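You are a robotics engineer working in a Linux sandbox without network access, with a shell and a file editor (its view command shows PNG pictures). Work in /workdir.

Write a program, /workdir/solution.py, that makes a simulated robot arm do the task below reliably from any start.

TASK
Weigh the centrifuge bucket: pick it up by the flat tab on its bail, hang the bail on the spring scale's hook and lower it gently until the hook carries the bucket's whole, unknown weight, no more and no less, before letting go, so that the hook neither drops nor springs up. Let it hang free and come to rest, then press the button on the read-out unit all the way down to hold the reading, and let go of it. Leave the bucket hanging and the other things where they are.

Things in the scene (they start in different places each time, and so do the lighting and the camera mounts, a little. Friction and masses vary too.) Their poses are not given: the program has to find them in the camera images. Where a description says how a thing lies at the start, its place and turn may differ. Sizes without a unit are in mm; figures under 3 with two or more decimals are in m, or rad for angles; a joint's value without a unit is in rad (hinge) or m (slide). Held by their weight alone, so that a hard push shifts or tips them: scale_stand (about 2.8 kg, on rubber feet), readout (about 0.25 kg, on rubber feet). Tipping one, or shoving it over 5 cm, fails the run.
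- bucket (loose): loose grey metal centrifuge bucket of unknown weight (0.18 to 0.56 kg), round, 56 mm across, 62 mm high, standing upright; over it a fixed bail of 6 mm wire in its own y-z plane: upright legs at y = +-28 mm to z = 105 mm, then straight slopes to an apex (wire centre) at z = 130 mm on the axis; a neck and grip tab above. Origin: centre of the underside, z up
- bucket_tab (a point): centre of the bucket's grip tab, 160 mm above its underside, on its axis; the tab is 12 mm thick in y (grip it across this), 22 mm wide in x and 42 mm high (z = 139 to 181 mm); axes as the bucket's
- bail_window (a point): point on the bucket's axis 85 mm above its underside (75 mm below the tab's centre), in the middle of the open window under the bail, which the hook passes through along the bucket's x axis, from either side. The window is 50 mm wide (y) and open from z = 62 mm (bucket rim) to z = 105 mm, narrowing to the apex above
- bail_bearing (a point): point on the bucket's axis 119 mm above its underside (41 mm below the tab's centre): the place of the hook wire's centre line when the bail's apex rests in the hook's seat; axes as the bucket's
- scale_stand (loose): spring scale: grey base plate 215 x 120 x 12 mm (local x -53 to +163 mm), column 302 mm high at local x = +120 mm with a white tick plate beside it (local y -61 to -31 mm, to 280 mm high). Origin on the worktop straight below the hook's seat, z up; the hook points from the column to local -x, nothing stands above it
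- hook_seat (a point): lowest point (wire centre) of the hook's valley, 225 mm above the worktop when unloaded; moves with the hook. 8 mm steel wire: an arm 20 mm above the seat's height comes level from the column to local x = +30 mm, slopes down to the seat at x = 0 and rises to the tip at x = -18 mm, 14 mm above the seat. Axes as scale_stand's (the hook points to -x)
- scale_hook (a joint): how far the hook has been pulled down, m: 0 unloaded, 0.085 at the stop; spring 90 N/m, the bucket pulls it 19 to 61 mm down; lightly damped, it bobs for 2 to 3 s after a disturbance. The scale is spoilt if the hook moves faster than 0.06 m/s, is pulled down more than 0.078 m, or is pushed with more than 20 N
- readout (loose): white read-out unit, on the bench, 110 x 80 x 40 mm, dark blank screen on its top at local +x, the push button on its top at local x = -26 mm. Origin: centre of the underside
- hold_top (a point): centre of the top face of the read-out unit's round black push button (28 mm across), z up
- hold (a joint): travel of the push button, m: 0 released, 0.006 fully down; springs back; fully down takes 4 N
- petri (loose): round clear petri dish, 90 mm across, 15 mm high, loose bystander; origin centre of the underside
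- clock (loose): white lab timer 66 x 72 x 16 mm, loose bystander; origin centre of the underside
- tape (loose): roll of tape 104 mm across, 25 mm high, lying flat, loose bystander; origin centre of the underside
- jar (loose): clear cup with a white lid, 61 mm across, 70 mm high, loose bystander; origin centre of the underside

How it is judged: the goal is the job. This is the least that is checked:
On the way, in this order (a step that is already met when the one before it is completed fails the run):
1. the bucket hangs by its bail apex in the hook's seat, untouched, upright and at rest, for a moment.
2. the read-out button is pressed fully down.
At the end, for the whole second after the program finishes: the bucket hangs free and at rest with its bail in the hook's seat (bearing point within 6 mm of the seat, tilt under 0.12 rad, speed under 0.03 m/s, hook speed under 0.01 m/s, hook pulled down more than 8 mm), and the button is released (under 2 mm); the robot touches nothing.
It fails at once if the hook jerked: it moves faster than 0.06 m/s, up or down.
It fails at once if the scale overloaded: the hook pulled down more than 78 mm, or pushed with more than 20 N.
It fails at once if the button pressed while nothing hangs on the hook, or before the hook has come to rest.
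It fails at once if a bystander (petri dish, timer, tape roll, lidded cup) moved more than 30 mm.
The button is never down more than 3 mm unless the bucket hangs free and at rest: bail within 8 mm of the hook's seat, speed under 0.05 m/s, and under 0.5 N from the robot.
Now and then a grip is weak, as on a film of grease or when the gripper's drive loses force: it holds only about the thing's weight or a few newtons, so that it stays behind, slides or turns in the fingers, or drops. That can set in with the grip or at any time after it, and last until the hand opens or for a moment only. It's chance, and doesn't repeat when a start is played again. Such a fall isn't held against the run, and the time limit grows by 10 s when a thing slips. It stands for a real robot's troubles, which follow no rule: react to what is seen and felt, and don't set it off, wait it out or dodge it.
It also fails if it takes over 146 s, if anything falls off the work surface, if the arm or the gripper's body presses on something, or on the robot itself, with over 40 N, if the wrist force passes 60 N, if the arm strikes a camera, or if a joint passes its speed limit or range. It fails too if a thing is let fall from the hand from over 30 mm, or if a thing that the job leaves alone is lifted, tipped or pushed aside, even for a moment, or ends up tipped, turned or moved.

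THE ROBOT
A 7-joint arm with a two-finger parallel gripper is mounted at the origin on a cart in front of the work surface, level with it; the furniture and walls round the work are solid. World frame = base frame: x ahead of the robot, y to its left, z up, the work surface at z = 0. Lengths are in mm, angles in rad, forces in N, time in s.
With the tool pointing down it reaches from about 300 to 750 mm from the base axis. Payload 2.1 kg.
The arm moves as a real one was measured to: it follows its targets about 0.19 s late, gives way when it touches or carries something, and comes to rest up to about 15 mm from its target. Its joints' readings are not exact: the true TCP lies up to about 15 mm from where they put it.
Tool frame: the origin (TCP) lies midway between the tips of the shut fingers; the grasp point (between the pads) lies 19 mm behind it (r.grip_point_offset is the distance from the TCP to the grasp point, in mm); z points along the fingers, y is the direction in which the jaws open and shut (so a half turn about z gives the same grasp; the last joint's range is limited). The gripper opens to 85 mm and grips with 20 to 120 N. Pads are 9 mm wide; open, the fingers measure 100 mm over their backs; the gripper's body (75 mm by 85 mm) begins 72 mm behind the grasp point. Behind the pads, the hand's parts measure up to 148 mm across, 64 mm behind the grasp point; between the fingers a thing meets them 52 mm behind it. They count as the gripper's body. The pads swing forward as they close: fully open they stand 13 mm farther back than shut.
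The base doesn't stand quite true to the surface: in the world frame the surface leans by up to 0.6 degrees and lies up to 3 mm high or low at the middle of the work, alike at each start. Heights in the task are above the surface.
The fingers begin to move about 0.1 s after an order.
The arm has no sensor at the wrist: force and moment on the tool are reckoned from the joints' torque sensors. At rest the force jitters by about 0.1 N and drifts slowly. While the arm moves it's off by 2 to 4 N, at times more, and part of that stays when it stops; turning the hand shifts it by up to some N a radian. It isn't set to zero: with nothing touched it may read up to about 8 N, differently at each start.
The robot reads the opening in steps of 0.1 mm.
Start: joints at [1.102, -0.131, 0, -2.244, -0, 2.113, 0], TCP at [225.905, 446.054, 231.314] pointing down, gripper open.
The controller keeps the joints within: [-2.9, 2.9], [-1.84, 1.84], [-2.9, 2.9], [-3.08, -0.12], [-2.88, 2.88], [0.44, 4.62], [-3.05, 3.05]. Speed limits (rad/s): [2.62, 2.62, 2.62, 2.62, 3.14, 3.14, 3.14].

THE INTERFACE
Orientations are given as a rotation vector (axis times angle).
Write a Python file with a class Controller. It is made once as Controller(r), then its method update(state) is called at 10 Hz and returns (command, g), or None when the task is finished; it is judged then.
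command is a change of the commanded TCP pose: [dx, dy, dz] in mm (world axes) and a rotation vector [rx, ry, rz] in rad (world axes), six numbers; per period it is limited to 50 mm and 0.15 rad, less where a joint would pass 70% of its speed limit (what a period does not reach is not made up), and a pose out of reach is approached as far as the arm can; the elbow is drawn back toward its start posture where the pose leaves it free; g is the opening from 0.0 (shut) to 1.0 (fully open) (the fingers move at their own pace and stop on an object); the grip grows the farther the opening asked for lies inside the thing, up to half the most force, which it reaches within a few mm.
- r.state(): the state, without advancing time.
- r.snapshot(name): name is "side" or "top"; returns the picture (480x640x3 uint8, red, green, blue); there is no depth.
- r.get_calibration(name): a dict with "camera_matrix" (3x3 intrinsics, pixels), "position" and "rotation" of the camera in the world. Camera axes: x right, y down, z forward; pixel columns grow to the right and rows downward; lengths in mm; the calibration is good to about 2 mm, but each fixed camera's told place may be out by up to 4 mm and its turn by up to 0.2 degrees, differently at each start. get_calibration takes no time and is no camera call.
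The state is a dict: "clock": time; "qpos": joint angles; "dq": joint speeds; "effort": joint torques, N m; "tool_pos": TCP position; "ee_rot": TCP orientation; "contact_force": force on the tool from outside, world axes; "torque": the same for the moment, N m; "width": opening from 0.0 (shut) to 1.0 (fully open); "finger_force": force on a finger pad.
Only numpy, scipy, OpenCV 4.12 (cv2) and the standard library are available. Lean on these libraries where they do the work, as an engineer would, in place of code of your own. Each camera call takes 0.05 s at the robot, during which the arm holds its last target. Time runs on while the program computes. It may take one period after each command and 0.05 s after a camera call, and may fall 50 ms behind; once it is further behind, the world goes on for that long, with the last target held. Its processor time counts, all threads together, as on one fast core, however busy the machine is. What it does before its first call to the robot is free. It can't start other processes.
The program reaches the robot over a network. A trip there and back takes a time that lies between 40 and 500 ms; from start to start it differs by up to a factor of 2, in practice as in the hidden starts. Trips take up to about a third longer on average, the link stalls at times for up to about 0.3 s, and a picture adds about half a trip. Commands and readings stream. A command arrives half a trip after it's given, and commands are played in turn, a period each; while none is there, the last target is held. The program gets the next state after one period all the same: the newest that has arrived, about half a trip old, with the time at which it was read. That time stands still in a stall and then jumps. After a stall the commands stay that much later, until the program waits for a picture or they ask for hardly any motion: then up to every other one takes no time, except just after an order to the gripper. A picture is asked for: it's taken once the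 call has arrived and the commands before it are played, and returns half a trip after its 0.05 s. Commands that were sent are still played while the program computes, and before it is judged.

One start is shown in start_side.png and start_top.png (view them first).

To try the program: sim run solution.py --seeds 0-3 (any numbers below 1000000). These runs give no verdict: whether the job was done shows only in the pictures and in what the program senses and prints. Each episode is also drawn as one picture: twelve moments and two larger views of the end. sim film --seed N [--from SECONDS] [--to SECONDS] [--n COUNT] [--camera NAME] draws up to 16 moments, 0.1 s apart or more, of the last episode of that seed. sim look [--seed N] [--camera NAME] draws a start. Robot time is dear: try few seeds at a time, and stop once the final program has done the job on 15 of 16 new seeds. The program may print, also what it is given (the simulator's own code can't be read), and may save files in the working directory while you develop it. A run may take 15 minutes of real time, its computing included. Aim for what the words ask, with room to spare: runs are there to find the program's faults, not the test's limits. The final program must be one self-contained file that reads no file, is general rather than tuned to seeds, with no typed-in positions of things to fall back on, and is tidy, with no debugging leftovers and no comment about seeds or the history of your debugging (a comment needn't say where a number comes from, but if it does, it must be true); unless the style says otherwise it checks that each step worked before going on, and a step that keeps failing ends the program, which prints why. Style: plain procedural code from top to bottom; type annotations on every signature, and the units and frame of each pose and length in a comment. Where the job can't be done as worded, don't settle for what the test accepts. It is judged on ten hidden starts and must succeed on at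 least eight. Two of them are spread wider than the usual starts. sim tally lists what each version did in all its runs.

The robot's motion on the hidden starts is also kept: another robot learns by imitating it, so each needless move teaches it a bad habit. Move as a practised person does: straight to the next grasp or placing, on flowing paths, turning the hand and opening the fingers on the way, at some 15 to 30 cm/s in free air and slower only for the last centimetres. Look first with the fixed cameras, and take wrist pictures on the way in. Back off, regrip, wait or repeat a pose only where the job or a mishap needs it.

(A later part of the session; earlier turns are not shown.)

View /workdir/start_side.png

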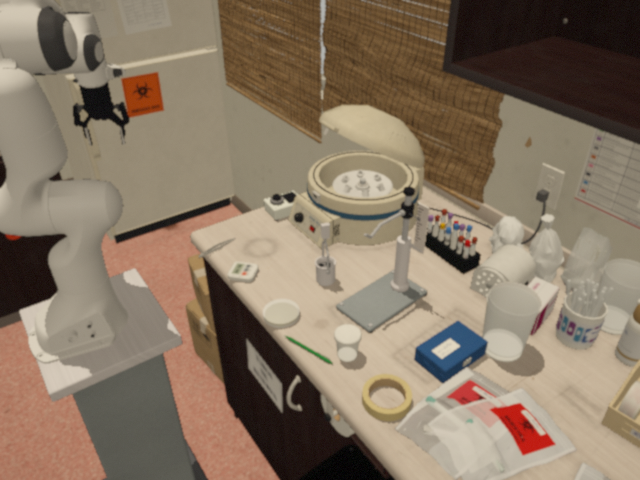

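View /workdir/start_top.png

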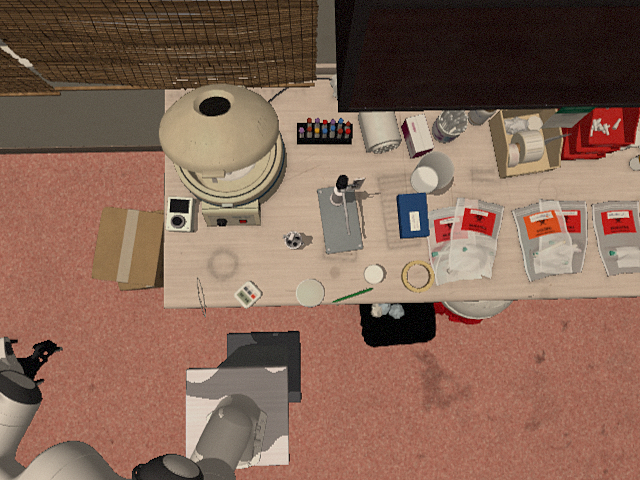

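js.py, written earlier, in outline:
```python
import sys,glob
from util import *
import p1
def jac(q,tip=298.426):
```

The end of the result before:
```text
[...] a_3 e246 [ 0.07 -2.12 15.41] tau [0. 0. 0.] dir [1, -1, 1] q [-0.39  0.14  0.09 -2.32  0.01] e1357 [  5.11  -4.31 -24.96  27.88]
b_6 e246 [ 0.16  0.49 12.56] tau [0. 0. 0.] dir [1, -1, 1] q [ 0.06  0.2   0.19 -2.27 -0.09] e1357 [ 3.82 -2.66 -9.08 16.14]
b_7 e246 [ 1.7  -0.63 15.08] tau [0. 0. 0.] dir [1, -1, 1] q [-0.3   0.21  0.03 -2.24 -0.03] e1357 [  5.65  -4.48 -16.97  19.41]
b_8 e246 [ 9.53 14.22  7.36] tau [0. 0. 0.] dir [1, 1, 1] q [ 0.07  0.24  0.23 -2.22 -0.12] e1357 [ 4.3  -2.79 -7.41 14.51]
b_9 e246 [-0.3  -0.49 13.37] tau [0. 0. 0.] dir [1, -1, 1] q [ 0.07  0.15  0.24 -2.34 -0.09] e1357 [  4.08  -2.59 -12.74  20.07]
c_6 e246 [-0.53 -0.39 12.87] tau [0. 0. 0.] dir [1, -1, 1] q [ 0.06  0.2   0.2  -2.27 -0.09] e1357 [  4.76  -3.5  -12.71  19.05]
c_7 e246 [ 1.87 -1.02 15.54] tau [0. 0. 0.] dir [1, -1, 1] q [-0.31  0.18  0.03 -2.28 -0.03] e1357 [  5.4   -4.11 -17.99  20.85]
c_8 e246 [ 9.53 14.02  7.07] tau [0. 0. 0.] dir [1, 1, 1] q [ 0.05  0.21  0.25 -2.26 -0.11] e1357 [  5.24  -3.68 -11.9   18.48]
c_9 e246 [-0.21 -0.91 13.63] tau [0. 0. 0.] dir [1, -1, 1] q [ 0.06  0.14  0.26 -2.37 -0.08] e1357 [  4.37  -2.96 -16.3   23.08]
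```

```bash
cd /workdir; cat > jk.py <<'E'
import sys,glob
from js import *
Kq=np.diag([40,30,50,25,35,25,10.]); 
def torque(q,S,kx=400,kr=15,tip=107):
    e=jerr(q,S)/1000; J=jac(q,tip); return (J.T@np.diag([kx]*3+[kr]*3)@J+Kq)@e
if __name__=='__main__':
 rows={}
 for f in [f for p in sys.argv[1:] for f in sorted(glob.glob('data/%s_*.pkl'%p))]:
    d=pickle.load(open(f,'rb')); L=d['log']; N=d['notes']; T={n:k for k,n in d['tags']}; lag=L[-1]['lag']
    if 'end' not in N: continue
    W=-N['end'][36]*.09; Q=np.array([l['qpos'] for l in L])
    for name,k in (('pick',T['close']+1),('look',T['thread']+2),('ease',T['ease']+lag+2),('btn',T['press']+2)):
        l=L[k]; S=L[k-4]['sent']; t=torque(l['qpos'],S); load_={'pick':0,'btn':0,'look':W,'ease':W-.09*(N['touch']-l['tool_pos'][2])}[name]
        tau=jac(l['qpos'],370).T@np.r_[0,0,-load_,0,0,0]
        rows.setdefault(name,[]).append('%s net %s tau %s q %s'%(f[5:-4],t+tau,tau[[1,3,5]],l['qpos'][:5]))
 for n,r in rows.items(): print(n); print('\n'.join(r))
E
OMP_NUM_THREADS=1 python3 jk.py a b c
```

```text
pick
a_0 net [-0.24 -0.04 -0.17 -0.1   1.02  0.71 -0.01] tau [0. 0. 0.] q [ 0.37  0.04 -0.1  -2.28 -0.02]
a_1 net [-0.25 -0.    0.05 -0.1   0.39  0.63 -0.35] tau [0. 0. 0.] q [ 0.4   0.2  -0.11 -2.07  0.02]
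a_2 net [-0.18 -0.08  0.06 -0.11  0.36  0.63 -0.24] tau [0. 0. 0.] q [ 0.43  0.2  -0.1  -2.06  0.01]
a_3 net [-0.24 -0.14 -0.19 -0.06  0.4   0.78  0.23] tau [0. 0. 0.] q [ 0.37  0.24 -0.09 -2.    0.02]
b_6 net [-0.38  0.01 -0.27  0.12  1.04  0.72  0.21] tau [0. 0. 0.] q [-0.1   0.07 -0.11 -2.24 -0.04]
b_7 net [-0.05  0.08 -0.27 -0.11  0.64  0.71 -0.37] tau [0. 0. 0.] q [ 0.1  -0.08 -0.16 -2.42 -0.07]
b_8 net [-0.24  0.05 -0.04 -0.05  0.75  0.66 -0.35] tau [0. 0. 0.] q [ 0.13  0.09 -0.13 -2.21 -0.04]
b_9 net [-0.18 -0.02 -0.02 -0.    0.69  0.79 -0.37] tau [0. 0. 0.] q [ 0.15  0.07 -0.16 -2.24 -0.03]
c_6 net [-0.35 -0.05 -0.25  0.07  1.03  0.73  0.25] tau [0. 0. 0.] q [-0.01  0.07 -0.19 -2.24 -0.04]
c_7 net [-0.05  0.09 -0.27 -0.15  0.64  0.71 -0.37] tau [0. 0. 0.] q [ 0.22 -0.08 -0.27 -2.42 -0.08]
c_8 net [-0.21  0.07  0.03 -0.07  0.81  0.67 -0.4 ] tau [0. 0. 0.] q [ 0.23  0.09 -0.24 -2.22 -0.03]
c_9 net [-0.19 -0.04  0.01 -0.08  0.64  0.79 -0.38] tau [0. 0. 0.] q [ 0.27  0.09 -0.27 -2.22 -0.02]
look
a_0 net [-0.74  0.18 -0.06  1.63  0.61 -0.58 -0.36] tau [ 2.31 -1.71 -0.31] q [-0.35  0.36 -0.28 -1.48  0.09]
a_1 net [-0.54  0.19 -0.27  1.64  0.89 -0.62 -0.29] tau [ 2.25 -1.85 -0.34] q [-0.26  0.13 -0.26 -1.78  0.02]
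a_2 net [-0.57  0.25 -0.26  1.59  0.89 -0.64 -0.25] tau [ 2.18 -1.78 -0.33] q [-0.25  0.15 -0.27 -1.75  0.02]
a_3 net [-0.61  0.2  -0.19  1.58  0.85 -0.61 -0.37] tau [ 2.22 -1.79 -0.33] q [-0.32  0.19 -0.28 -1.7   0.04]
b_6 net [-0.6  -0.08 -0.21  1.77  0.4  -0.51 -0.34] tau [ 1.32 -1.   -0.2 ] q [-0.52  0.27 -0.16 -1.59  0.01]
b_7 net [-0.5  -0.04 -0.41  1.84  0.37 -0.55  0.36] tau [ 2.22 -1.61 -0.32] q [-0.33  0.37 -0.17 -1.45  0.03]
b_8 net [-0.5   0.07 -0.32  1.63  0.52 -0.56 -0.31] tau [ 2.5  -2.08 -0.41] q [-0.52  0.12 -0.26 -1.81 -0.01]
b_9 net [-0.41  0.12 -0.33  1.52  0.64 -0.56 -0.02] tau [ 2.77 -2.33 -0.46] q [-0.46  0.08 -0.21 -1.86 -0.02]
c_6 net [-0.62  0.1  -0.16  1.66  0.56 -0.53 -0.36] tau [ 1.44 -1.1  -0.22] q [-0.5   0.27 -0.18 -1.6   0.01]
c_7 net [-0.51  0.   -0.37  1.83  0.42 -0.55  0.36] tau [ 2.2  -1.6  -0.31] q [-0.3   0.37 -0.2  -1.46  0.04]
c_8 net [-0.51  0.07 -0.3   1.63  0.55 -0.54 -0.32] tau [ 2.52 -2.1  -0.42] q [-0.5   0.13 -0.28 -1.8   0.  ]
c_9 net [-0.43  0.1  -0.33  1.56  0.71 -0.56 -0.04] tau [ 2.66 -2.24 -0.44] q [-0.43  0.09 -0.24 -1.86 -0.02]
ease
a_0 net [ 0.31  0.24 -0.21  0.18 -0.33  0.91  0.33] tau [ 0.52 -0.35 -0.06] q [-0.52  0.49 -0.03 -1.42  0.03]
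a_1 net [ 1.14  0.14  0.99  0.19 -0.05  0.77 -0.06] tau [ 0.05 -0.04 -0.01] q [-0.48  0.35 -0.03 -1.67  0.01]
a_2 net [ 1.25  0.43  1.08 -0.06  0.03  0.7  -0.01] tau [ 0.52 -0.37 -0.07] q [-0.47  0.37 -0.03 -1.61  0.01]
a_3 net [ 0.58  0.18  0.15  0.04 -0.31  0.67  0.34] tau [ 0.7  -0.5  -0.09] q [-0.54  0.35 -0.04 -1.62  0.02]
b_6 net [-0.34 -0.15 -0.76  0.52 -0.66  1.02  0.19] tau [ 0.18 -0.13 -0.02] q [-0.58  0.42 -0.04 -1.5  -0.  ]
b_7 net [ 0.7   0.01  0.21  0.3  -0.08  0.84  0.31] tau [-0.15  0.1   0.02] q [-0.41  0.58 -0.04 -1.3  -0.01]
b_8 net [ 0.35 -0.03 -0.08  0.59 -0.44  1.06  0.34] tau [-0.06  0.05  0.01] q [-0.68  0.31 -0.04 -1.73 -0.01]
b_9 net [0.61 0.21 0.46 0.15 0.1  0.85 0.29] tau [ 0.57 -0.43 -0.08] q [-0.58  0.26 -0.04 -1.8  -0.02]
c_6 net [ 0.28  0.12 -0.23 -0.01 -0.44  0.75  0.33] tau [ 0.25 -0.18 -0.03] q [-0.58  0.41 -0.04 -1.53 -0.01]
c_7 net [ 0.03 -2.21 -0.54 -0.03 -0.4   0.57  0.29] tau [-1.82  1.21  0.23] q [-0.41  0.58 -0.04 -1.38 -0.  ]
c_8 net [-0.02  0.21 -0.46  0.03 -0.63  0.68  0.32] tau [ 0.13 -0.1  -0.02] q [-0.69  0.29 -0.03 -1.76 -0.01]
c_9 net [-0.05  0.23 -0.32 -0.13 -0.43  0.59  0.23] tau [ 0.32 -0.24 -0.05] q [-0.59  0.26 -0.03 -1.8  -0.01]
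btn
a_0 net [ 0.25 -0.3  -0.32  0.28 -0.97  0.64  0.39] tau [0. 0. 0.] q [-0.33  0.17  0.09 -2.26  0.  ]
a_1 net [ 0.04 -0.28 -0.08  0.36 -0.71  0.65  0.38] tau [0. 0. 0.] q [-0.24  0.04  0.14 -2.45  0.01]
a_2 net [ 0.04 -0.28 -0.13  0.35 -0.76  0.65  0.39] tau [0. 0. 0.] q [-0.29  0.06  0.11 -2.42  0.01]
a_3 net [ 0.15 -0.32 -0.3   0.34 -0.94  0.64  0.4 ] tau [0. 0. 0.] q [-0.39  0.14  0.09 -2.32  0.01]
b_6 net [ 0.2  -0.48 -0.08  0.61 -0.28  0.61  0.28] tau [0. 0. 0.] q [ 0.06  0.2   0.19 -2.27 -0.09]
b_7 net [ 0.3  -0.21 -0.18  0.38 -0.65  0.63  0.27] tau [0. 0. 0.] q [-0.3   0.21  0.03 -2.24 -0.03]
b_8 net [ 0.21 -0.26 -0.08  1.45 -0.2   0.63  0.27] tau [0. 0. 0.] q [ 0.07  0.24  0.23 -2.22 -0.12]
b_9 net [ 0.23 -0.47 -0.06  0.54 -0.42  0.63  0.33] tau [0. 0. 0.] q [ 0.07  0.15  0.24 -2.34 -0.09]
c_6 net [ 0.25 -0.51 -0.12  0.55 -0.44  0.61  0.31] tau [0. 0. 0.] q [ 0.06  0.2   0.2  -2.27 -0.09]
c_7 net [ 0.3  -0.16 -0.15  0.33 -0.68  0.63  0.29] tau [0. 0. 0.] q [-0.31  0.18  0.03 -2.28 -0.03]
c_8 net [ 0.25 -0.25 -0.13  1.43 -0.38  0.61  0.31] tau [0. 0. 0.] q [ 0.05  0.21  0.25 -2.26 -0.11]
c_9 net [ 0.23 -0.44 -0.09  0.48 -0.56  0.62  0.36] tau [0. 0. 0.] q [ 0.06  0.14  0.26 -2.37 -0.08]
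```

```bash
cd /workdir; cat > jg.py <<'E'
import sys,glob
from jk import *
def greg(q):
    T=np.eye(4); F=[]
    for l,a in zip(p1.LINKS,q):
        T=T@l@p1.pose(rotvec=(0,0,a)); F.append(T.copy())
    Y=np.zeros((7,7,3))
    for i in range(7):
        for j in range(i+1):
            Y[j,i]=np.cross(F[j][:3,2],F[i][:3,:3].T)[:,2]   # d height / dq_j of unit first moments
    return Y[:,:,:2].reshape(7,-1)
def rests(d):
    L=d['log']; T={n:k for k,n in d['tags']}; lag=L[-1]['lag']
    return dict(start=range(0,3),pick=range(T['close']+1,T['close']+3),look=range(T['thread']+1,T['thread']+4),ease=range(T['ease']+lag+2,T['ease']+lag+8),open=range(T['to button']+1,T['to button']+4),btn=range(T['press']+1,T['press']+4)),T
def samples(names):
  out=[]
  for f in names:
    d=load(f); L=d['log']; N=d['notes']
    if 'end' not in N: continue
    rs,T=rests(d)
    for name,ks in rs.items():
        S=L[ks[0]-3]['sent'] if name!='start' else p1.pose(L[0].get('rep',L[0]['tool_pos']),L[0].get('rrot',L[0]['ee_rot']))
        if name=='start': continue
        q=np.mean([L[k]['qpos'] for k in ks],0); J=jac(q,107); e=jerr(q,S)/1000
        s=np.mean([L[k]['effort']+J.T@np.r_[L[k]['contact_force'],L[k]['torque']] for k in ks],0)
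        W=-N['end'][36]*.09; ld={'look':W,'ease':W-.09*(N['touch']-L[ks[0]]['tool_pos'][2])}.get(name,0)
        out.append(dict(run=f,name=name,q=q,J=J,e=e,s=s,load=ld,dq=abs(np.array([L[k]['dq'] for k in ks]).mean(0)).max()))
  return out
if __name__=='__main__':
  X=samples('a_0 a_1 a_2 a_3 b_6 b_7 b_8 b_9 c_6 c_7 c_8 c_9'.split())
  def row(x):
    J,e=x['J'],x['e']; return np.c_[J[:3].T@J[:3]@e,J[3:].T@J[3:]@e,np.diag(e),greg(x['q'])]
  use=[x for x in X if x['name'] in('pick','open','btn')]; js=[1,3,5]
  A=np.vstack([row(x)[js] for x in use]); b=np.concatenate([x['s'][js] for x in use])
  p=np.linalg.lstsq(A,b,rcond=1e-6)[0]; print(p[:9],p[9:]); print((A@p-b).reshape(-1,3).std(0))
  for x in X: print(x['run'],x['name'],(x['s']-row(x)@p)[js],'want',(jac(x['q'],370).T@np.r_[0,0,-x['load'],0,0,0])[js],'dq %.3f'%x['dq'])
E
OMP_NUM_THREADS=1 python3 jg.py
```

```text
[506.67 -38.98   0.    44.99  -0.     6.43   0.    25.37   0.  ] [ -0.    -0.     3.68 -34.89   4.43   1.95   9.83  20.82 -15.55  -1.45   3.23  -0.77  -0.12  -0.06]
[0.08 0.07 0.03]
a_0 pick [0.08 0.05 0.01] want [0. 0. 0.] dq 0.031
a_0 look [ 2.71 -1.77 -1.12] want [ 2.31 -1.71 -0.31] dq 0.001
a_0 ease [ 0.05 -0.15 -0.09] want [ 0.52 -0.35 -0.06] dq 0.005
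a_0 open [ 0.12  0.   -0.03] want [0. 0. 0.] dq 0.001
a_0 btn [ 0.02 -0.05  0.01] want [0. 0. 0.] dq 0.001
a_1 pick [0.06 0.06 0.02] want [0. 0. 0.] dq 0.035
a_1 look [ 2.93 -2.22 -1.16] want [ 2.25 -1.85 -0.34] dq 0.001
a_1 ease [-0.24 -0.05 -0.06] want [ 0.05 -0.04 -0.01] dq 0.004
a_1 open [-0.12  0.03  0.02] want [0. 0. 0.] dq 0.001
a_1 btn [-0.05 -0.01  0.01] want [0. 0. 0.] dq 0.001
a_2 pick [0.   0.14 0.02] want [0. 0. 0.] dq 0.031
a_2 look [ 2.73 -2.1  -1.2 ] want [ 2.18 -1.78 -0.33] dq 0.001
a_2 ease [-0.04 -0.11 -0.04] want [ 0.52 -0.37 -0.07] dq 0.006
a_2 open [-0.02  0.01 -0.01] want [0. 0. 0.] dq 0.001
a_2 btn [-0.02 -0.05  0.01] want [0. 0. 0.] dq 0.001
a_3 pick [0.2  0.1  0.01] want [0. 0. 0.] dq 0.027
a_3 look [ 2.66 -2.05 -1.16] want [ 2.22 -1.79 -0.33] dq 0.001
a_3 ease [ 0.43 -0.36 -0.01] want [ 0.7  -0.5  -0.09] dq 0.006
a_3 open [ 0.11 -0.12 -0.03] want [0. 0. 0.] dq 0.001
a_3 btn [-0.01 -0.07  0.04] want [0. 0. 0.] dq 0.002
b_6 pick [-0.1  -0.07  0.01] want [0. 0. 0.] dq 0.036
b_6 look [ 2.25 -1.48 -1.23] want [ 1.32 -1.   -0.2 ] dq 0.001
b_6 ease [ 0.   -0.21 -0.07] want [ 0.18 -0.13 -0.02] dq 0.004
b_6 open [0.   0.06 0.  ] want [0. 0. 0.] dq 0.001
b_6 btn [0.1  0.01 0.03] want [0. 0. 0.] dq 0.001
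b_7 pick [ 0.06 -0.04 -0.01] want [0. 0. 0.] dq 0.055
b_7 look [ 3.25 -1.95 -1.11] want [ 2.22 -1.61 -0.32] dq 0.001
b_7 ease [-0.29  0.11 -0.04] want [-0.15  0.1   0.02] dq 0.001
b_7 open [0.08 0.   0.01] want [0. 0. 0.] dq 0.001
b_7 btn [ 0.02 -0.06  0.05] want [0. 0. 0.] dq 0.001
b_8 pick [-0.02 -0.01 -0.01] want [0. 0. 0.] dq 0.042
b_8 look [ 3.22 -2.41 -1.14] want [ 2.5  -2.08 -0.41] dq 0.001
b_8 ease [-0.38 -0.21 -0.14] want [-0.06  0.05  0.01] dq 0.002
b_8 open [-0.15 -0.02 -0.06] want [0. 0. 0.] dq 0.001
b_8 btn [ 0.    0.06 -0.04] want [0. 0. 0.] dq 0.001
b_9 pick [-0.03  0.11 -0.04] want [0. 0. 0.] dq 0.053
b_9 look [ 3.47 -2.55 -1.18] want [ 2.77 -2.33 -0.46] dq 0.001
b_9 ease [ 0.07 -0.35 -0.1 ] want [ 0.57 -0.43 -0.08] dq 0.002
b_9 open [-0.04 -0.05 -0.01] want [0. 0. 0.] dq 0.001
b_9 btn [0.04 0.01 0.03] want [0. 0. 0.] dq 0.001
c_6 pick [-0.02 -0.12 -0.02] want [0. 0. 0.] dq 0.063
c_6 look [ 2.21 -1.47 -1.23] want [ 1.44 -1.1  -0.22] dq 0.002
c_6 ease [-0.16  0.01 -0.05] want [ 0.25 -0.18 -0.03] dq 0.002
c_6 open [ 0.09 -0.04 -0.  ] want [0. 0. 0.] dq 0.001
c_6 btn [0.02 0.01 0.06] want [0. 0. 0.] dq 0.001
c_7 pick [ 0.1  -0.05 -0.  ] want [0. 0. 0.] dq 0.095
c_7 look [ 3.15 -1.91 -1.1 ] want [ 2.2  -1.6  -0.31] dq 0.002
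c_7 ease [-1.14  0.49 -0.05] want [-1.82  1.21  0.23] dq 0.001
c_7 open [-0.12 -0.01 -0.02] want [0. 0. 0.] dq 0.003
c_7 btn [ 0.   -0.06 -0.  ] want [0. 0. 0.] dq 0.001
c_8 pick [-0.06 -0.01  0.01] want [0. 0. 0.] dq 0.083
c_8 look [ 3.19 -2.44 -1.15] want [ 2.52 -2.1  -0.42] dq 0.001
c_8 ease [-0.15 -0.05  0.  ] want [ 0.13 -0.1  -0.02] dq 0.002
c_8 open [-0.13 -0.02 -0.02] want [0. 0. 0.] dq 0.001
c_8 btn [-0.07  0.06 -0.02] want [0. 0. 0.] dq 0.001
c_9 pick [-0.08  0.19 -0.03] want [0. 0. 0.] dq 0.092
c_9 look [ 3.45 -2.57 -1.14] want [ 2.66 -2.25 -0.44] dq 0.001
c_9 ease [ 0.05 -0.09  0.04] want [ 0.32 -0.24 -0.05] dq 0.002
c_9 open [-0.04 -0.06 -0.02] want [0. 0. 0.] dq 0.001
c_9 btn [-0.01  0.01  0.04] want [0. 0. 0.] dq 0.001
```

```bash
cd /workdir; cat > jg2.py <<'E'
from jg import *
X=samples('a_0 a_1 a_2 a_3 b_6 b_7 b_8 b_9 c_6 c_7 c_8 c_9'.split())
js=[1,3,5]
K=lambda x:(x['J'].T@np.diag([400]*3+[15]*3)@x['J']+Kq)@x['e']
want=lambda x:jac(x['q'],370).T@np.r_[0,0,-x['load'],0,0,0]
use=[x for x in X if x['name'] in('pick','open','btn')]
A=np.vstack([greg(x['q'])[js] for x in use]); b=np.concatenate([(x['s']-K(x))[js] for x in use])
p=np.linalg.lstsq(A,b,rcond=1e-6)[0]; print(p); print((A@p-b).reshape(-1,3).std(0))
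for n in ('pick','look','ease','open','btn'):
  for x in X:
    if x['name']==n: print(x['run'],x['name'],(x['s']-K(x)-greg(x['q'])@p-want(x))[js],'want',want(x)[js],'dq %.3f'%x['dq'])
for f in ('exp1','e2_1','cal_1799216264119792564'):
    d=load(f); print(f,type(d),d.keys() if isinstance(d,dict) else len(d)); 
E
OMP_NUM_THREADS=1 python3 jg2.py; cat exp1.py | head -60
```

```text
[  0.    -0.     3.16 -35.3    4.73   1.05  13.44  20.87 -19.2   -0.94   2.42  -2.14   0.04  -0.02]
[0.13 0.12 0.04]
a_0 pick [ 0.03  0.06 -0.01] want [0. 0. 0.] dq 0.031
a_1 pick [0.04 0.05 0.01] want [0. 0. 0.] dq 0.035
a_2 pick [-0.04  0.14  0.01] want [0. 0. 0.] dq 0.031
a_3 pick [ 0.16  0.12 -0.01] want [0. 0. 0.] dq 0.027
b_6 pick [-0.08 -0.11 -0.01] want [0. 0. 0.] dq 0.036
b_7 pick [-0.03  0.03 -0.01] want [0. 0. 0.] dq 0.055
b_8 pick [-0.03  0.01 -0.02] want [0. 0. 0.] dq 0.042
b_9 pick [-0.04  0.14 -0.05] want [0. 0. 0.] dq 0.053
c_6 pick [ 0.01 -0.15 -0.06] want [0. 0. 0.] dq 0.063
c_7 pick [ 0.07  0.05 -0.  ] want [0. 0. 0.] dq 0.095
c_8 pick [ 0.   -0.02 -0.01] want [0. 0. 0.] dq 0.083
c_9 pick [-0.06  0.21 -0.06] want [0. 0. 0.] dq 0.092
a_0 look [-0.72  0.21  0.02] want [ 2.31 -1.71 -0.31] dq 0.001
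a_1 look [-0.5   0.13  0.07] want [ 2.25 -1.85 -0.34] dq 0.001
a_2 look [-0.63  0.18  0.05] want [ 2.18 -1.78 -0.33] dq 0.001
a_3 look [-0.7   0.18  0.05] want [ 2.22 -1.79 -0.33] dq 0.001
b_6 look [-0.23 -0.01 -0.09] want [ 1.32 -1.   -0.2 ] dq 0.001
b_7 look [-0.05 -0.08 -0.08] want [ 2.22 -1.61 -0.32] dq 0.001
b_8 look [-0.51  0.1  -0.  ] want [ 2.5  -2.08 -0.41] dq 0.001
b_9 look [-0.52  0.21 -0.05] want [ 2.77 -2.33 -0.46] dq 0.001
c_6 look [-0.35  0.1  -0.07] want [ 1.44 -1.1  -0.22] dq 0.002
c_7 look [-0.12 -0.03 -0.06] want [ 2.2  -1.6  -0.31] dq 0.002
c_8 look [-0.51  0.06 -0.04] want [ 2.52 -2.1  -0.42] dq 0.001
c_9 look [-0.42  0.13  0.01] want [ 2.66 -2.25 -0.44] dq 0.001
a_0 ease [-0.08 -0.12 -0.33] want [ 0.52 -0.35 -0.06] dq 0.005
a_1 ease [-0.06 -0.2  -0.18] want [ 0.05 -0.04 -0.01] dq 0.004
a_2 ease [-0.37  0.1  -0.1 ] want [ 0.52 -0.37 -0.07] dq 0.006
a_3 ease [-0.23  0.04 -0.06] want [ 0.7  -0.5  -0.09] dq 0.006
b_6 ease [ 0.29 -0.54 -0.47] want [ 0.18 -0.13 -0.02] dq 0.004
b_7 ease [ 0.3  -0.27 -0.25] want [-0.15  0.1   0.02] dq 0.001
b_8 ease [ 0.22 -0.75 -0.55] want [-0.06  0.05  0.01] dq 0.002
b_9 ease [-0.22 -0.23 -0.32] want [ 0.57 -0.43 -0.08] dq 0.002
c_6 ease [-0.22  0.06 -0.15] want [ 0.25 -0.18 -0.03] dq 0.002
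c_7 ease [0.16 0.07 0.06] want [-1.82  1.21  0.23] dq 0.001
c_8 ease [-0.19 -0.04 -0.03] want [ 0.13 -0.1  -0.02] dq 0.002
c_9 ease [-0.29  0.14  0.08] want [ 0.32 -0.24 -0.05] dq 0.002
a_0 open [ 0.19 -0.01 -0.  ] want [0. 0. 0.] dq 0.001
a_1 open [-0.06  0.    0.06] want [0. 0. 0.] dq 0.001
a_2 open [ 0.02 -0.02  0.01] want [0. 0. 0.] dq 0.001
a_3 open [ 0.01 -0.08 -0.02] want [0. 0. 0.] dq 0.001
b_6 open [ 0.1  -0.04 -0.03] want [0. 0. 0.] dq 0.001
b_7 open [ 0.3  -0.08  0.01] want [0. 0. 0.] dq 0.001
b_8 open [-0.04 -0.14 -0.08] want [0. 0. 0.] dq 0.001
b_9 open [-0.03 -0.1  -0.03] want [0. 0. 0.] dq 0.001
c_6 open [ 0.17 -0.06 -0.03] want [0. 0. 0.] dq 0.001
c_7 open [-0.61  0.54  0.08] want [0. 0. 0.] dq 0.003
c_8 open [-0.05 -0.09 -0.04] want [0. 0. 0.] dq 0.001
c_9 open [-0.05 -0.09 -0.04] want [0. 0. 0.] dq 0.001
a_0 btn [ 0.04 -0.05  0.  ] want [0. 0. 0.] dq 0.001
a_1 btn [-0.04 -0.02 -0.  ] want [0. 0. 0.] dq 0.001
a_2 btn [-0.03 -0.07 -0.01] want [0. 0. 0.] dq 0.001
a_3 btn [-0.01 -0.07  0.03] want [0. 0. 0.] dq 0.002
b_6 btn [0.05 0.   0.04] want [0. 0. 0.] dq 0.001
b_7 btn [ 0.02 -0.1   0.04] want [0. 0. 0.] dq 0.001
b_8 btn [-0.01 -0.01  0.05] want [0. 0. 0.] dq 0.001
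b_9 btn [ 0.03 -0.    0.03] want [0. 0. 0.] dq 0.001
c_6 btn [-0.01  0.01  0.07] want [0. 0. 0.] dq 0.001
c_7 btn [ 0.   -0.1  -0.01] want [0. 0. 0.] dq 0.001
c_8 btn [-0.06  0.    0.09] want [0. 0. 0.] dq 0.001
c_9 btn [ 0.03 -0.    0.05] want [0. 0. 0.] dq 0.001
exp1 <class 'tuple'> 2
e2_1 <class 'dict'> dict_keys(['log', 'tags', 'obs', 'notes', 'pics'])
cal_1799216264119792564 <class 'tuple'> 2
import numpy as np, pickle, time
from scipy.spatial.transform import Rotation as R
def down(yaw): return R.from_euler('z',yaw)*R.from_euler('x',np.pi)
class Controller:
    def __init__(s,r):
        s.r=r; s.log=[]; s.pics=[]; s.st=r.state(); s.p=s.st['tool_pos'].copy(); s.R=R.from_rotvec(s.st['ee_rot']); s.g=1.; s.tag=''
        s.gen=s.script()
    def snap(s):
        d={}
        for n in ('side','top'): d[n]=s.r.snapshot(n); d[n+'_cal']=s.r.get_calibration(n)
        d['st']=s.r.state(); s.pics.append(d)
    def step(s,p,Rn):
        c=np.r_[p-s.p,(Rn*s.R.inv()).as_rotvec()]; s.p=p.copy(); s.R=Rn; return c
    def move(s,p,Rn,T,lin=False):
        p=np.array(p,float);p0=s.p.copy();R0=s.R; w=(Rn*R0.inv()).as_rotvec(); n=round(T*10)
        for i in range(1,n+1):
            u=i/n; u=u if lin else u*u*(3-2*u)
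            yield s.step(p0+(p-p0)*u,R.from_rotvec(w*u)*R0)
    def wait(s,T):
        for i in range(round(T*10)): yield np.zeros(6)
    def script(s):
        s.snap()
        for k,(p,y,g) in enumerate([((450,150,260),.6,1),((470,100,240),-.6,.5),((450,-40,240),1.,.5),((450,-40,240),0,.14),((440,-150,290),-.6,0),((400,-330,300),.2,.14)]):
            s.tag='move%d'%k; s.g=g
            yield from s.move(p,down(y),2); s.tag='rest'; yield from s.wait(1); s.snap()
        s.tag='go';yield from s.move((470,-100,330),down(0),1.5); yield from s.wait(1.5)
        for v,d in ((15,-45),(5,-15),(60,60),(15,-45),(30,-30),(15,45),(15,-30)):
            s.tag='z%d_%d'%(v,d); yield from s.move(s.p+[0,0,d],s.R,abs(d)/v,True); s.tag='rest'; yield from s.wait(1.5)
        for d in ([20,0,0],[0,0,-20],[0,20,0],[0,0,-20]):
            s.tag='l%s'%d; yield from s.move(s.p+d,s.R,1.5,True); s.tag='rest'; yield from s.wait(1.2)
        yield from s.wait(3)
    def update(s,st):
        s.st=st; s.log.append(dict(st,cmd=s.p.copy(),cR=s.R.as_rotvec(),tag=s.tag,g=s.g))
        c=next(s.gen,None)
        if c is None:
            pickle.dump((s.log,s.pics),open('data/exp1.pkl','wb')); return None
        return c,s.g
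```

```bash
cd /workdir; sed -n 1,60p cal.py | grep -n -e log -e dump -e cmd; cat > jg3.py <<'E'
from jg import *
from scipy.linalg import null_space
X=[x for x in samples('a_0 a_1 a_2 a_3 b_6 b_7 b_8 b_9 c_6 c_7 c_8 c_9'.split()) if x['name'] in('open','btn','look') and not (x['run']=='c_7' and x['name']=='open')]
for f in ('exp1','cal_1799216264119792564','cal_1799216267805348631'):
    L=load(f)[0]; C=np.array([np.r_[l['cmd'],l['cR']] for l in L]); DQ=np.array([abs(l['dq']).max() for l in L])
    ok=[k for k in range(9,len(L)) if np.ptp(C[k-2:k+1],axis=0).max()<1e-9 and DQ[k]<.006 and DQ[k-1]<.008 and np.linalg.norm(L[k]['tool_pos']-L[k-1]['tool_pos'])<.3 and (np.ptp(C[k-8:k+1],axis=0).max()<1e-9 or L[k]['clock']-L[k-3]['clock']>.7)]
    for ks in np.split(ok,np.nonzero(np.diff(ok)>1)[0]+1):
        ks=ks[:8]
        if len(ks)<2: continue
        q=np.mean([L[k]['qpos'] for k in ks],0); J=jac(q,107); e=jerr(q,p1.pose(C[ks[0],:3],C[ks[0],3:]))/1000
        s=np.mean([L[k]['effort']+J.T@np.r_[L[k]['contact_force'],L[k]['torque']] for k in ks],0)
        X.append(dict(run=f[:5],name='%d+%d'%(ks[0],len(ks)),q=q,J=J,e=e,s=s,load=0))
pickle.dump(X,open('rests.pkl','wb'))
want=lambda x:jac(x['q'],370).T@np.r_[0,0,-x['load'],0,0,0]
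def Pn(x):
    n=Kq@null_space(x['J'])[:,0]; n/=np.linalg.norm(n); return np.eye(7)-np.outer(n,n)
def row(x):
    J,e=x['J'],x['e']; return np.c_[J[:3].T@J[:3]@e,J[3:].T@J[3:]@e,np.diag(e),greg(x['q'])]
A=np.vstack([Pn(x)@row(x) for x in X]); b=np.concatenate([Pn(x)@(x['s']-want(x)) for x in X])
p=np.linalg.lstsq(A,b,rcond=1e-7)[0]; print(p[:9],p[9:]); r=(b-A@p).reshape(-1,7); print(r.std(0))
for x,rr in zip(X,r): print(x['run'],x['name'],rr,x['q'])
E
OMP_NUM_THREADS=1 python3 jg3.py
```

```text
32:pickle.dump(OUT,open('calobs.pkl','wb')); cv2.imwrite('z.png',grid(T,9))
[346.28  -8.94  -4.57  34.4   92.81  30.66  45.34  29.76  22.22] [  0.    -0.     0.14 -34.41   8.09   1.98  -3.78  20.7   -2.37   0.79   2.84   0.97  -0.14  -0.12]
[0.16 0.1  0.14 0.11 0.09 0.07 0.1 ]
a_0 look [ 0.17 -0.02  0.15  0.06  0.16  0.   -0.07] [-0.35  0.36 -0.28 -1.48  0.09  1.82 -1.06]
a_0 open [-0.04  0.06 -0.05  0.06 -0.05 -0.02  0.13] [-0.53  0.49 -0.02 -1.42  0.02  1.9  -1.01]
a_0 btn [ 0.35  0.07  0.32 -0.14  0.22 -0.01 -0.17] [-0.33  0.17  0.09 -2.26  0.    2.42 -0.7 ]
a_1 look [ 0.36  0.16  0.28 -0.01  0.09  0.06  0.11] [-0.26  0.13 -0.26 -1.78  0.02  1.91 -0.43]
a_1 open [ 0.18  0.01  0.12  0.03 -0.02  0.03  0.06] [-0.48  0.35 -0.02 -1.67  0.01  2.01 -0.43]
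a_1 btn [ 0.32 -0.02  0.26 -0.16  0.17 -0.03 -0.1 ] [-0.24  0.04  0.14 -2.45  0.01  2.48 -0.05]
a_2 look [0.3  0.07 0.23 0.02 0.07 0.03 0.06] [-0.25  0.15 -0.27 -1.75  0.02  1.9  -0.38]
a_2 open [ 0.12  0.02  0.06  0.04 -0.07 -0.01  0.06] [-0.48  0.37 -0.02 -1.61  0.01  1.97 -0.38]
a_2 btn [ 0.28  0.08  0.24 -0.21  0.15 -0.03 -0.11] [-0.29  0.06  0.11 -2.42  0.01  2.47 -0.08]
a_3 look [0.27 0.01 0.22 0.04 0.13 0.04 0.  ] [-0.32  0.19 -0.28 -1.7   0.04  1.88 -0.74]
a_3 open [-0.05  0.01 -0.03  0.01  0.04 -0.02  0.13] [-0.55  0.35 -0.02 -1.62  0.02  1.96 -0.72]
a_3 btn [ 0.33  0.06  0.3  -0.18  0.19  0.02 -0.14] [-0.39  0.14  0.09 -2.32  0.01  2.44 -0.46]
b_6 look [ 0.21  0.1   0.15 -0.17  0.   -0.12 -0.02] [-0.52  0.27 -0.16 -1.59  0.    1.89 -1.03]
b_6 open [-0.   -0.03 -0.05  0.13 -0.13  0.03  0.08] [-0.59  0.42 -0.03 -1.51 -0.01  1.93 -0.98]
b_6 btn [ 0.35 -0.1   0.28  0.03 -0.02  0.05 -0.  ] [ 0.06  0.2   0.19 -2.27 -0.09  2.47 -0.06]
b_7 look [-0.18  0.04 -0.14 -0.11 -0.04  0.02  0.28] [-0.33  0.37 -0.17 -1.45  0.03  1.84 -0.67]
b_7 open [ 0.04  0.05 -0.11  0.07 -0.3   0.04  0.18] [-0.41  0.58 -0.03 -1.3  -0.01  1.88 -0.61]
b_7 btn [ 0.43  0.13  0.35 -0.12  0.01  0.06 -0.12] [-0.3   0.21  0.03 -2.24 -0.03  2.45 -0.43]
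b_8 look [ 0.33 -0.08  0.24  0.13 -0.03  0.11  0.02] [-0.52  0.12 -0.26 -1.81 -0.01  1.94 -0.88]
b_8 open [-0.02 -0.   -0.03 -0.03 -0.06 -0.02  0.09] [-0.69  0.31 -0.03 -1.73 -0.01  2.06 -0.85]
b_8 btn [ 0.35 -0.16  0.26 -0.03 -0.1   0.05  0.05] [ 0.07  0.24  0.23 -2.22 -0.12  2.45  0.24]
b_9 look [ 0.1  -0.22  0.08  0.29  0.09  0.09  0.15] [-0.46  0.08 -0.21 -1.86 -0.02  1.96 -0.92]
b_9 open [-0.08  0.01 -0.04  0.04  0.11  0.02  0.15] [-0.59  0.26 -0.02 -1.8  -0.02  2.06 -0.87]
b_9 btn [ 0.34 -0.19  0.28 -0.01  0.02  0.01 -0.05] [ 0.07  0.15  0.24 -2.34 -0.09  2.48  0.12]
c_6 look [ 0.22  0.04  0.15 -0.08 -0.02 -0.1   0.03] [-0.5   0.27 -0.18 -1.6   0.01  1.89 -1.03]
c_6 open [-0.06  0.08 -0.08  0.1  -0.12 -0.    0.12] [-0.58  0.41 -0.03 -1.53 -0.01  1.95 -0.98]
c_6 btn [ 0.31 -0.17  0.25  0.02 -0.02  0.06 -0.04] [ 0.06  0.2   0.2  -2.27 -0.09  2.47 -0.05]
c_7 look [-0.22  0.1  -0.16 -0.09 -0.04  0.03  0.26] [-0.3   0.37 -0.2  -1.46  0.04  1.84 -0.67]
c_7 btn [ 0.45  0.14  0.38 -0.12  0.05  0.01 -0.14] [-0.31  0.18  0.03 -2.28 -0.03  2.47 -0.43]
c_8 look [ 0.3  -0.03  0.22  0.1  -0.05  0.09  0.01] [-0.5   0.13 -0.28 -1.8   0.    1.95 -0.89]
c_8 open [ 0.01  0.02  0.01  0.03  0.   -0.    0.06] [-0.7   0.29 -0.03 -1.76 -0.01  2.06 -0.86]
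c_8 btn [ 0.35 -0.25  0.28 -0.03 -0.03  0.08 -0.01] [ 0.05  0.21  0.25 -2.26 -0.11  2.46  0.24]
c_9 look [ 0.12 -0.05  0.09  0.17  0.08  0.13  0.15] [-0.43  0.09 -0.24 -1.86 -0.02  1.96 -0.92]
c_9 open [ 0.07  0.03  0.05  0.04  0.01 -0.01  0.06] [-0.59  0.26 -0.03 -1.8  -0.01  2.07 -0.87]
c_9 btn [ 0.36 -0.23  0.31 -0.02  0.05  0.02 -0.05] [ 0.06  0.14  0.26 -2.37 -0.08  2.49  0.11]
exp1 293+8 [ 0.23 -0.01  0.2   0.06 -0.02 -0.04  0.05] [-0.23 -0.22  0.02 -2.23  0.02  2.   -0.23]
exp1 320+6 [ 0.27  0.18  0.25 -0.22 -0.07 -0.26  0.07] [-0.23 -0.25  0.01 -2.13  0.02  1.89 -0.23]
exp1 365+6 [ 0.22 -0.05  0.2   0.11 -0.07 -0.04  0.03] [-0.23 -0.23  0.01 -2.21  0.02  1.96 -0.23]
exp1 390+6 [ 0.23 -0.01  0.2   0.09 -0.02 -0.04  0.03] [-0.23 -0.21  0.01 -2.26  0.02  2.04 -0.23]
exp1 434+7 [ 0.3   0.17  0.27 -0.22 -0.05 -0.23  0.06] [-0.22 -0.24  0.01 -2.19  0.02  1.97 -0.23]
exp1 469+7 [ 0.21 -0.03  0.19  0.12 -0.05 -0.02  0.01] [-0.22 -0.22  0.01 -2.23  0.02  2.   -0.23]
exp1 500+3 [ 0.26 -0.01  0.22 -0.1   0.03  0.01  0.02] [-0.22 -0.18  0.01 -2.2   0.02  2.01 -0.22]
exp1 526+4 [ 0.21  0.03  0.17  0.06  0.01 -0.04 -0.  ] [-0.22 -0.15  0.01 -2.21  0.02  2.05 -0.22]
exp1 553+4 [ 0.31 -0.07  0.25  0.2   0.01  0.03 -0.03] [-0.18 -0.15  0.01 -2.21  0.02  2.05 -0.19]
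exp1 580+8 [ 0.22  0.06  0.18  0.03  0.03 -0.04 -0.01] [-0.18 -0.14  0.01 -2.25  0.02  2.1  -0.19]
```

```bash
cd /workdir; cat > jg4.py <<'E'
from jg import *
from scipy.linalg import null_space
X=pickle.load(open('rests.pkl','rb')); OFF=p1.STATE_START[12:19]
want=lambda x:jac(x['q']+OFF,370).T@np.r_[0,0,-x['load'],0,0,0]
def Pn(x):
    n=Kq@null_space(x['J'])[:,0]; n/=np.linalg.norm(n); return np.eye(7)-np.outer(n,n)
def fit(row,fixed=lambda x:0,show=False,n=9):
    A=np.vstack([Pn(x)@row(x) for x in X]); b=np.concatenate([Pn(x)@(x['s']-want(x)-fixed(x)) for x in X])
    p=np.linalg.lstsq(A,b,rcond=1e-5)[0]; r=(b-A@p).reshape(-1,7); print(p[:n],p[n:]); print('  rms',r.std(0),'%.4f'%r.std())
    if show:
        for x,rr in zip(X,r): print(x['run'],x['name'],rr,x['q'])
for tip in (0,107,200,298):
  def row(x):
    J,e=jac(x['q'],tip),x['e']; return np.c_[J[:3].T@J[:3]@e,J[3:].T@J[3:]@e,np.diag(e),greg(x['q']+OFF),np.eye(7)]
  print(tip); fit(row,show=tip==107)
K=lambda x:(x['J'].T@np.diag([400]*3+[15]*3)@x['J']+Kq)@x['e']
fit(lambda x:np.c_[greg(x['q']+OFF),np.eye(7)],K,n=14)
E
OMP_NUM_THREADS=1 python3 jg4.py
```

```text
0
[424.98  18.47 -93.04  14.05 -34.08  28.49  37.38  22.45   9.86] [ -0.     0.   -13.37 -34.43  22.2    0.83  -1.54  21.19  -4.87   0.92  -6.34  -2.21  -0.09  -0.15   0.35  -7.59   0.12   8.43  -0.13   9.    -0.01]
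  rms [0.14 0.08 0.1  0.07 0.08 0.07 0.02] 0.0856
107
[423.13  14.4   34.09  32.4   79.64  25.82  35.53  25.66  10.72] [  0.    -0.    -0.7  -34.48   9.33   0.58  -7.05  22.15   0.2    0.86   2.19  -0.22   0.03  -0.06   0.41   1.9    0.38  -1.38  -0.02   0.23  -0.  ]
  rms [0.06 0.06 0.04 0.06 0.03 0.03 0.02] 0.0437
a_0 look [ 0.04 -0.02  0.03  0.1   0.03  0.01 -0.02] [-0.35  0.36 -0.28 -1.48  0.09  1.82 -1.06]
a_0 open [-0.05 -0.01 -0.04  0.03 -0.01 -0.    0.01] [-0.53  0.49 -0.02 -1.42  0.02  1.9  -1.01]
a_0 btn [ 0.01  0.03  0.02 -0.04  0.04 -0.   -0.03] [-0.33  0.17  0.09 -2.26  0.    2.42 -0.7 ]
a_1 look [ 0.08  0.09  0.06 -0.02  0.02  0.05  0.04] [-0.26  0.13 -0.26 -1.78  0.02  1.91 -0.43]
a_1 open [ 0.02 -0.07  0.01 -0.    0.01  0.05  0.02] [-0.48  0.35 -0.02 -1.67  0.01  2.01 -0.43]
a_1 btn [ 0.05 -0.04  0.04 -0.02 -0.01 -0.03 -0.01] [-0.24  0.04  0.14 -2.45  0.01  2.48 -0.05]
a_2 look [ 0.07 -0.03  0.05  0.04 -0.01  0.03 -0.02] [-0.25  0.15 -0.27 -1.75  0.02  1.9  -0.38]
a_2 open [ 0.03 -0.01  0.01 -0.02 -0.05 -0.   -0.02] [-0.48  0.37 -0.02 -1.61  0.01  1.97 -0.38]
a_2 btn [ 0.01  0.03  0.01 -0.07 -0.03 -0.03 -0.01] [-0.29  0.06  0.11 -2.42  0.01  2.47 -0.08]
a_3 look [-0.01 -0.06 -0.    0.05  0.03  0.04 -0.02] [-0.32  0.19 -0.28 -1.7   0.04  1.88 -0.74]
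a_3 open [-0.07  0.02 -0.04 -0.08  0.01 -0.02  0.01] [-0.55  0.35 -0.02 -1.62  0.02  1.96 -0.72]
a_3 btn [ 0.02  0.02  0.02 -0.07  0.01  0.01 -0.01] [-0.39  0.14  0.09 -2.32  0.01  2.44 -0.46]
b_6 look [-0.07 -0.02 -0.05 -0.02  0.02 -0.04 -0.  ] [-0.52  0.27 -0.16 -1.59  0.    1.89 -1.03]
b_6 open [-0.1  -0.05 -0.06  0.05  0.03  0.02  0.01] [-0.59  0.42 -0.03 -1.51 -0.01  1.93 -0.98]
b_6 btn [ 0.06  0.04  0.04  0.09 -0.03  0.03 -0.01] [ 0.06  0.2   0.19 -2.27 -0.09  2.47 -0.06]
b_7 look [ 0.1   0.18  0.06 -0.13 -0.03 -0.05  0.03] [-0.33  0.37 -0.17 -1.45  0.03  1.84 -0.67]
b_7 open [ 0.08 -0.06  0.01  0.03 -0.08  0.04  0.02] [-0.41  0.58 -0.03 -1.3  -0.01  1.88 -0.61]
b_7 btn [ 0.06  0.03  0.06 -0.03  0.02  0.05 -0.03] [-0.3   0.21  0.03 -2.24 -0.03  2.45 -0.43]
b_8 look [-0.03 -0.07 -0.03 -0.    0.03  0.02 -0.01] [-0.52  0.12 -0.26 -1.81 -0.01  1.94 -0.88]
b_8 open [-0.07 -0.06 -0.05 -0.09  0.01 -0.03  0.01] [-0.69  0.31 -0.03 -1.73 -0.01  2.06 -0.85]
b_8 btn [ 0.06  0.04  0.03  0.01 -0.08  0.01  0.01] [ 0.07  0.24  0.23 -2.22 -0.12  2.45  0.24]
b_9 look [-0.08 -0.09 -0.06  0.1   0.01 -0.03 -0.01] [-0.46  0.08 -0.21 -1.86 -0.02  1.96 -0.92]
b_9 open [-0.06  0.02 -0.04 -0.06  0.03  0.   -0.01] [-0.59  0.26 -0.02 -1.8  -0.02  2.06 -0.87]
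b_9 btn [ 0.02 -0.01  0.02  0.08 -0.02  0.   -0.02] [ 0.07  0.15  0.24 -2.34 -0.09  2.48  0.12]
c_6 look [-0.05 -0.11 -0.04  0.08 -0.01 -0.02  0.04] [-0.5   0.27 -0.18 -1.6   0.01  1.89 -1.03]
c_6 open [-0.09  0.03 -0.06  0.03  0.    0.01  0.01] [-0.58  0.41 -0.03 -1.53 -0.01  1.95 -0.98]
c_6 btn [-0.   -0.01 -0.01  0.08 -0.02  0.05 -0.01] [ 0.06  0.2   0.2  -2.27 -0.09  2.47 -0.05]
c_7 look [ 0.08  0.19  0.05 -0.09 -0.03 -0.04 -0.  ] [-0.3   0.37 -0.2  -1.46  0.04  1.84 -0.67]
c_7 btn [ 0.08  0.03  0.08 -0.02  0.03  0.   -0.03] [-0.31  0.18  0.03 -2.28 -0.03  2.47 -0.43]
c_8 look [-0.04 -0.03 -0.03 -0.05 -0.01 -0.01 -0.02] [-0.5   0.13 -0.28 -1.8   0.    1.95 -0.89]
c_8 open [-0.05 -0.04 -0.03 -0.03  0.06 -0.   -0.01] [-0.7   0.29 -0.03 -1.76 -0.01  2.06 -0.86]
c_8 btn [ 0.03 -0.02  0.02  0.02 -0.03  0.06 -0.  ] [ 0.05  0.21  0.25 -2.26 -0.11  2.46  0.24]
c_9 look [-0.06  0.01 -0.05  0.01  0.01  0.03 -0.  ] [-0.43  0.09 -0.24 -1.86 -0.02  1.96 -0.92]
c_9 open [-0.05  0.01 -0.03 -0.04  0.05 -0.    0.01] [-0.59  0.26 -0.03 -1.8  -0.01  2.07 -0.87]
c_9 btn [ 0.04 -0.03  0.03  0.08  0.    0.02  0.01] [ 0.06  0.14  0.26 -2.37 -0.08  2.49  0.11]
exp1 293+8 [-0.   -0.02 -0.    0.01  0.01 -0.03  0.02] [-0.23 -0.22  0.02 -2.23  0.02  2.   -0.23]
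exp1 320+6 [ 0.06 -0.    0.05  0.03 -0.   -0.01  0.01] [-0.23 -0.25  0.01 -2.13  0.02  1.89 -0.23]
exp1 365+6 [-0.03 -0.05 -0.02  0.04 -0.02 -0.04 -0.01] [-0.23 -0.23  0.01 -2.21  0.02  1.96 -0.23]
exp1 390+6 [-0.03  0.   -0.02  0.01  0.   -0.04  0.02] [-0.23 -0.21  0.01 -2.26  0.02  2.04 -0.23]
exp1 434+7 [ 0.08  0.06  0.07 -0.04 -0.01 -0.02  0.01] [-0.22 -0.24  0.01 -2.19  0.02  1.97 -0.23]
exp1 469+7 [-0.04 -0.04 -0.03  0.05 -0.02 -0.01 -0.01] [-0.22 -0.22  0.01 -2.23  0.02  2.   -0.23]
exp1 500+3 [ 0.01  0.    0.   -0.15  0.04 -0.02  0.02] [-0.22 -0.18  0.01 -2.2   0.02  2.01 -0.22]
exp1 526+4 [-0.03  0.02 -0.03  0.01  0.01 -0.02 -0.  ] [-0.22 -0.15  0.01 -2.21  0.02  2.05 -0.22]
exp1 553+4 [-0.03  0.07 -0.03  0.02  0.01 -0.02  0.  ] [-0.18 -0.15  0.01 -2.21  0.02  2.05 -0.19]
exp1 580+8 [-0.04  0.04 -0.03 -0.01  0.   -0.02  0.01] [-0.18 -0.14  0.01 -2.25  0.02  2.1  -0.19]
200
[380.52   8.   139.94  41.19 188.66  27.71  29.69  26.39  12.69] [ -0.    -0.    10.08 -34.51  -0.46   0.63  -9.02  21.4    3.05   0.84   9.67  -0.35   0.13  -0.04   0.38   9.31   0.6   -7.95   0.01  -7.39   0.01]
  rms [0.09 0.05 0.07 0.09 0.06 0.05 0.03] 0.0643
298
[315.25   0.8  220.3   42.68 282.99  32.43  21.91  25.43  15.16] [  0.    -0.    18.43 -34.53  -7.15   0.89  -8.44  19.6    4.13   0.84  15.64  -1.87   0.2   -0.05   0.3   14.54   0.76 -11.65  -0.03 -13.44   0.03]
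  rms [0.14 0.08 0.11 0.15 0.1  0.08 0.06] 0.1059
[  0.    -0.     4.49 -34.5    5.09   0.31  -5.83  20.77   0.23   0.82   6.18  -1.65   0.02  -0.08] [ 0.39  4.98  0.41 -3.5  -0.   -3.71  0.  ]
  rms [0.07 0.06 0.05 0.08 0.03 0.03 0.02] 0.0530
```

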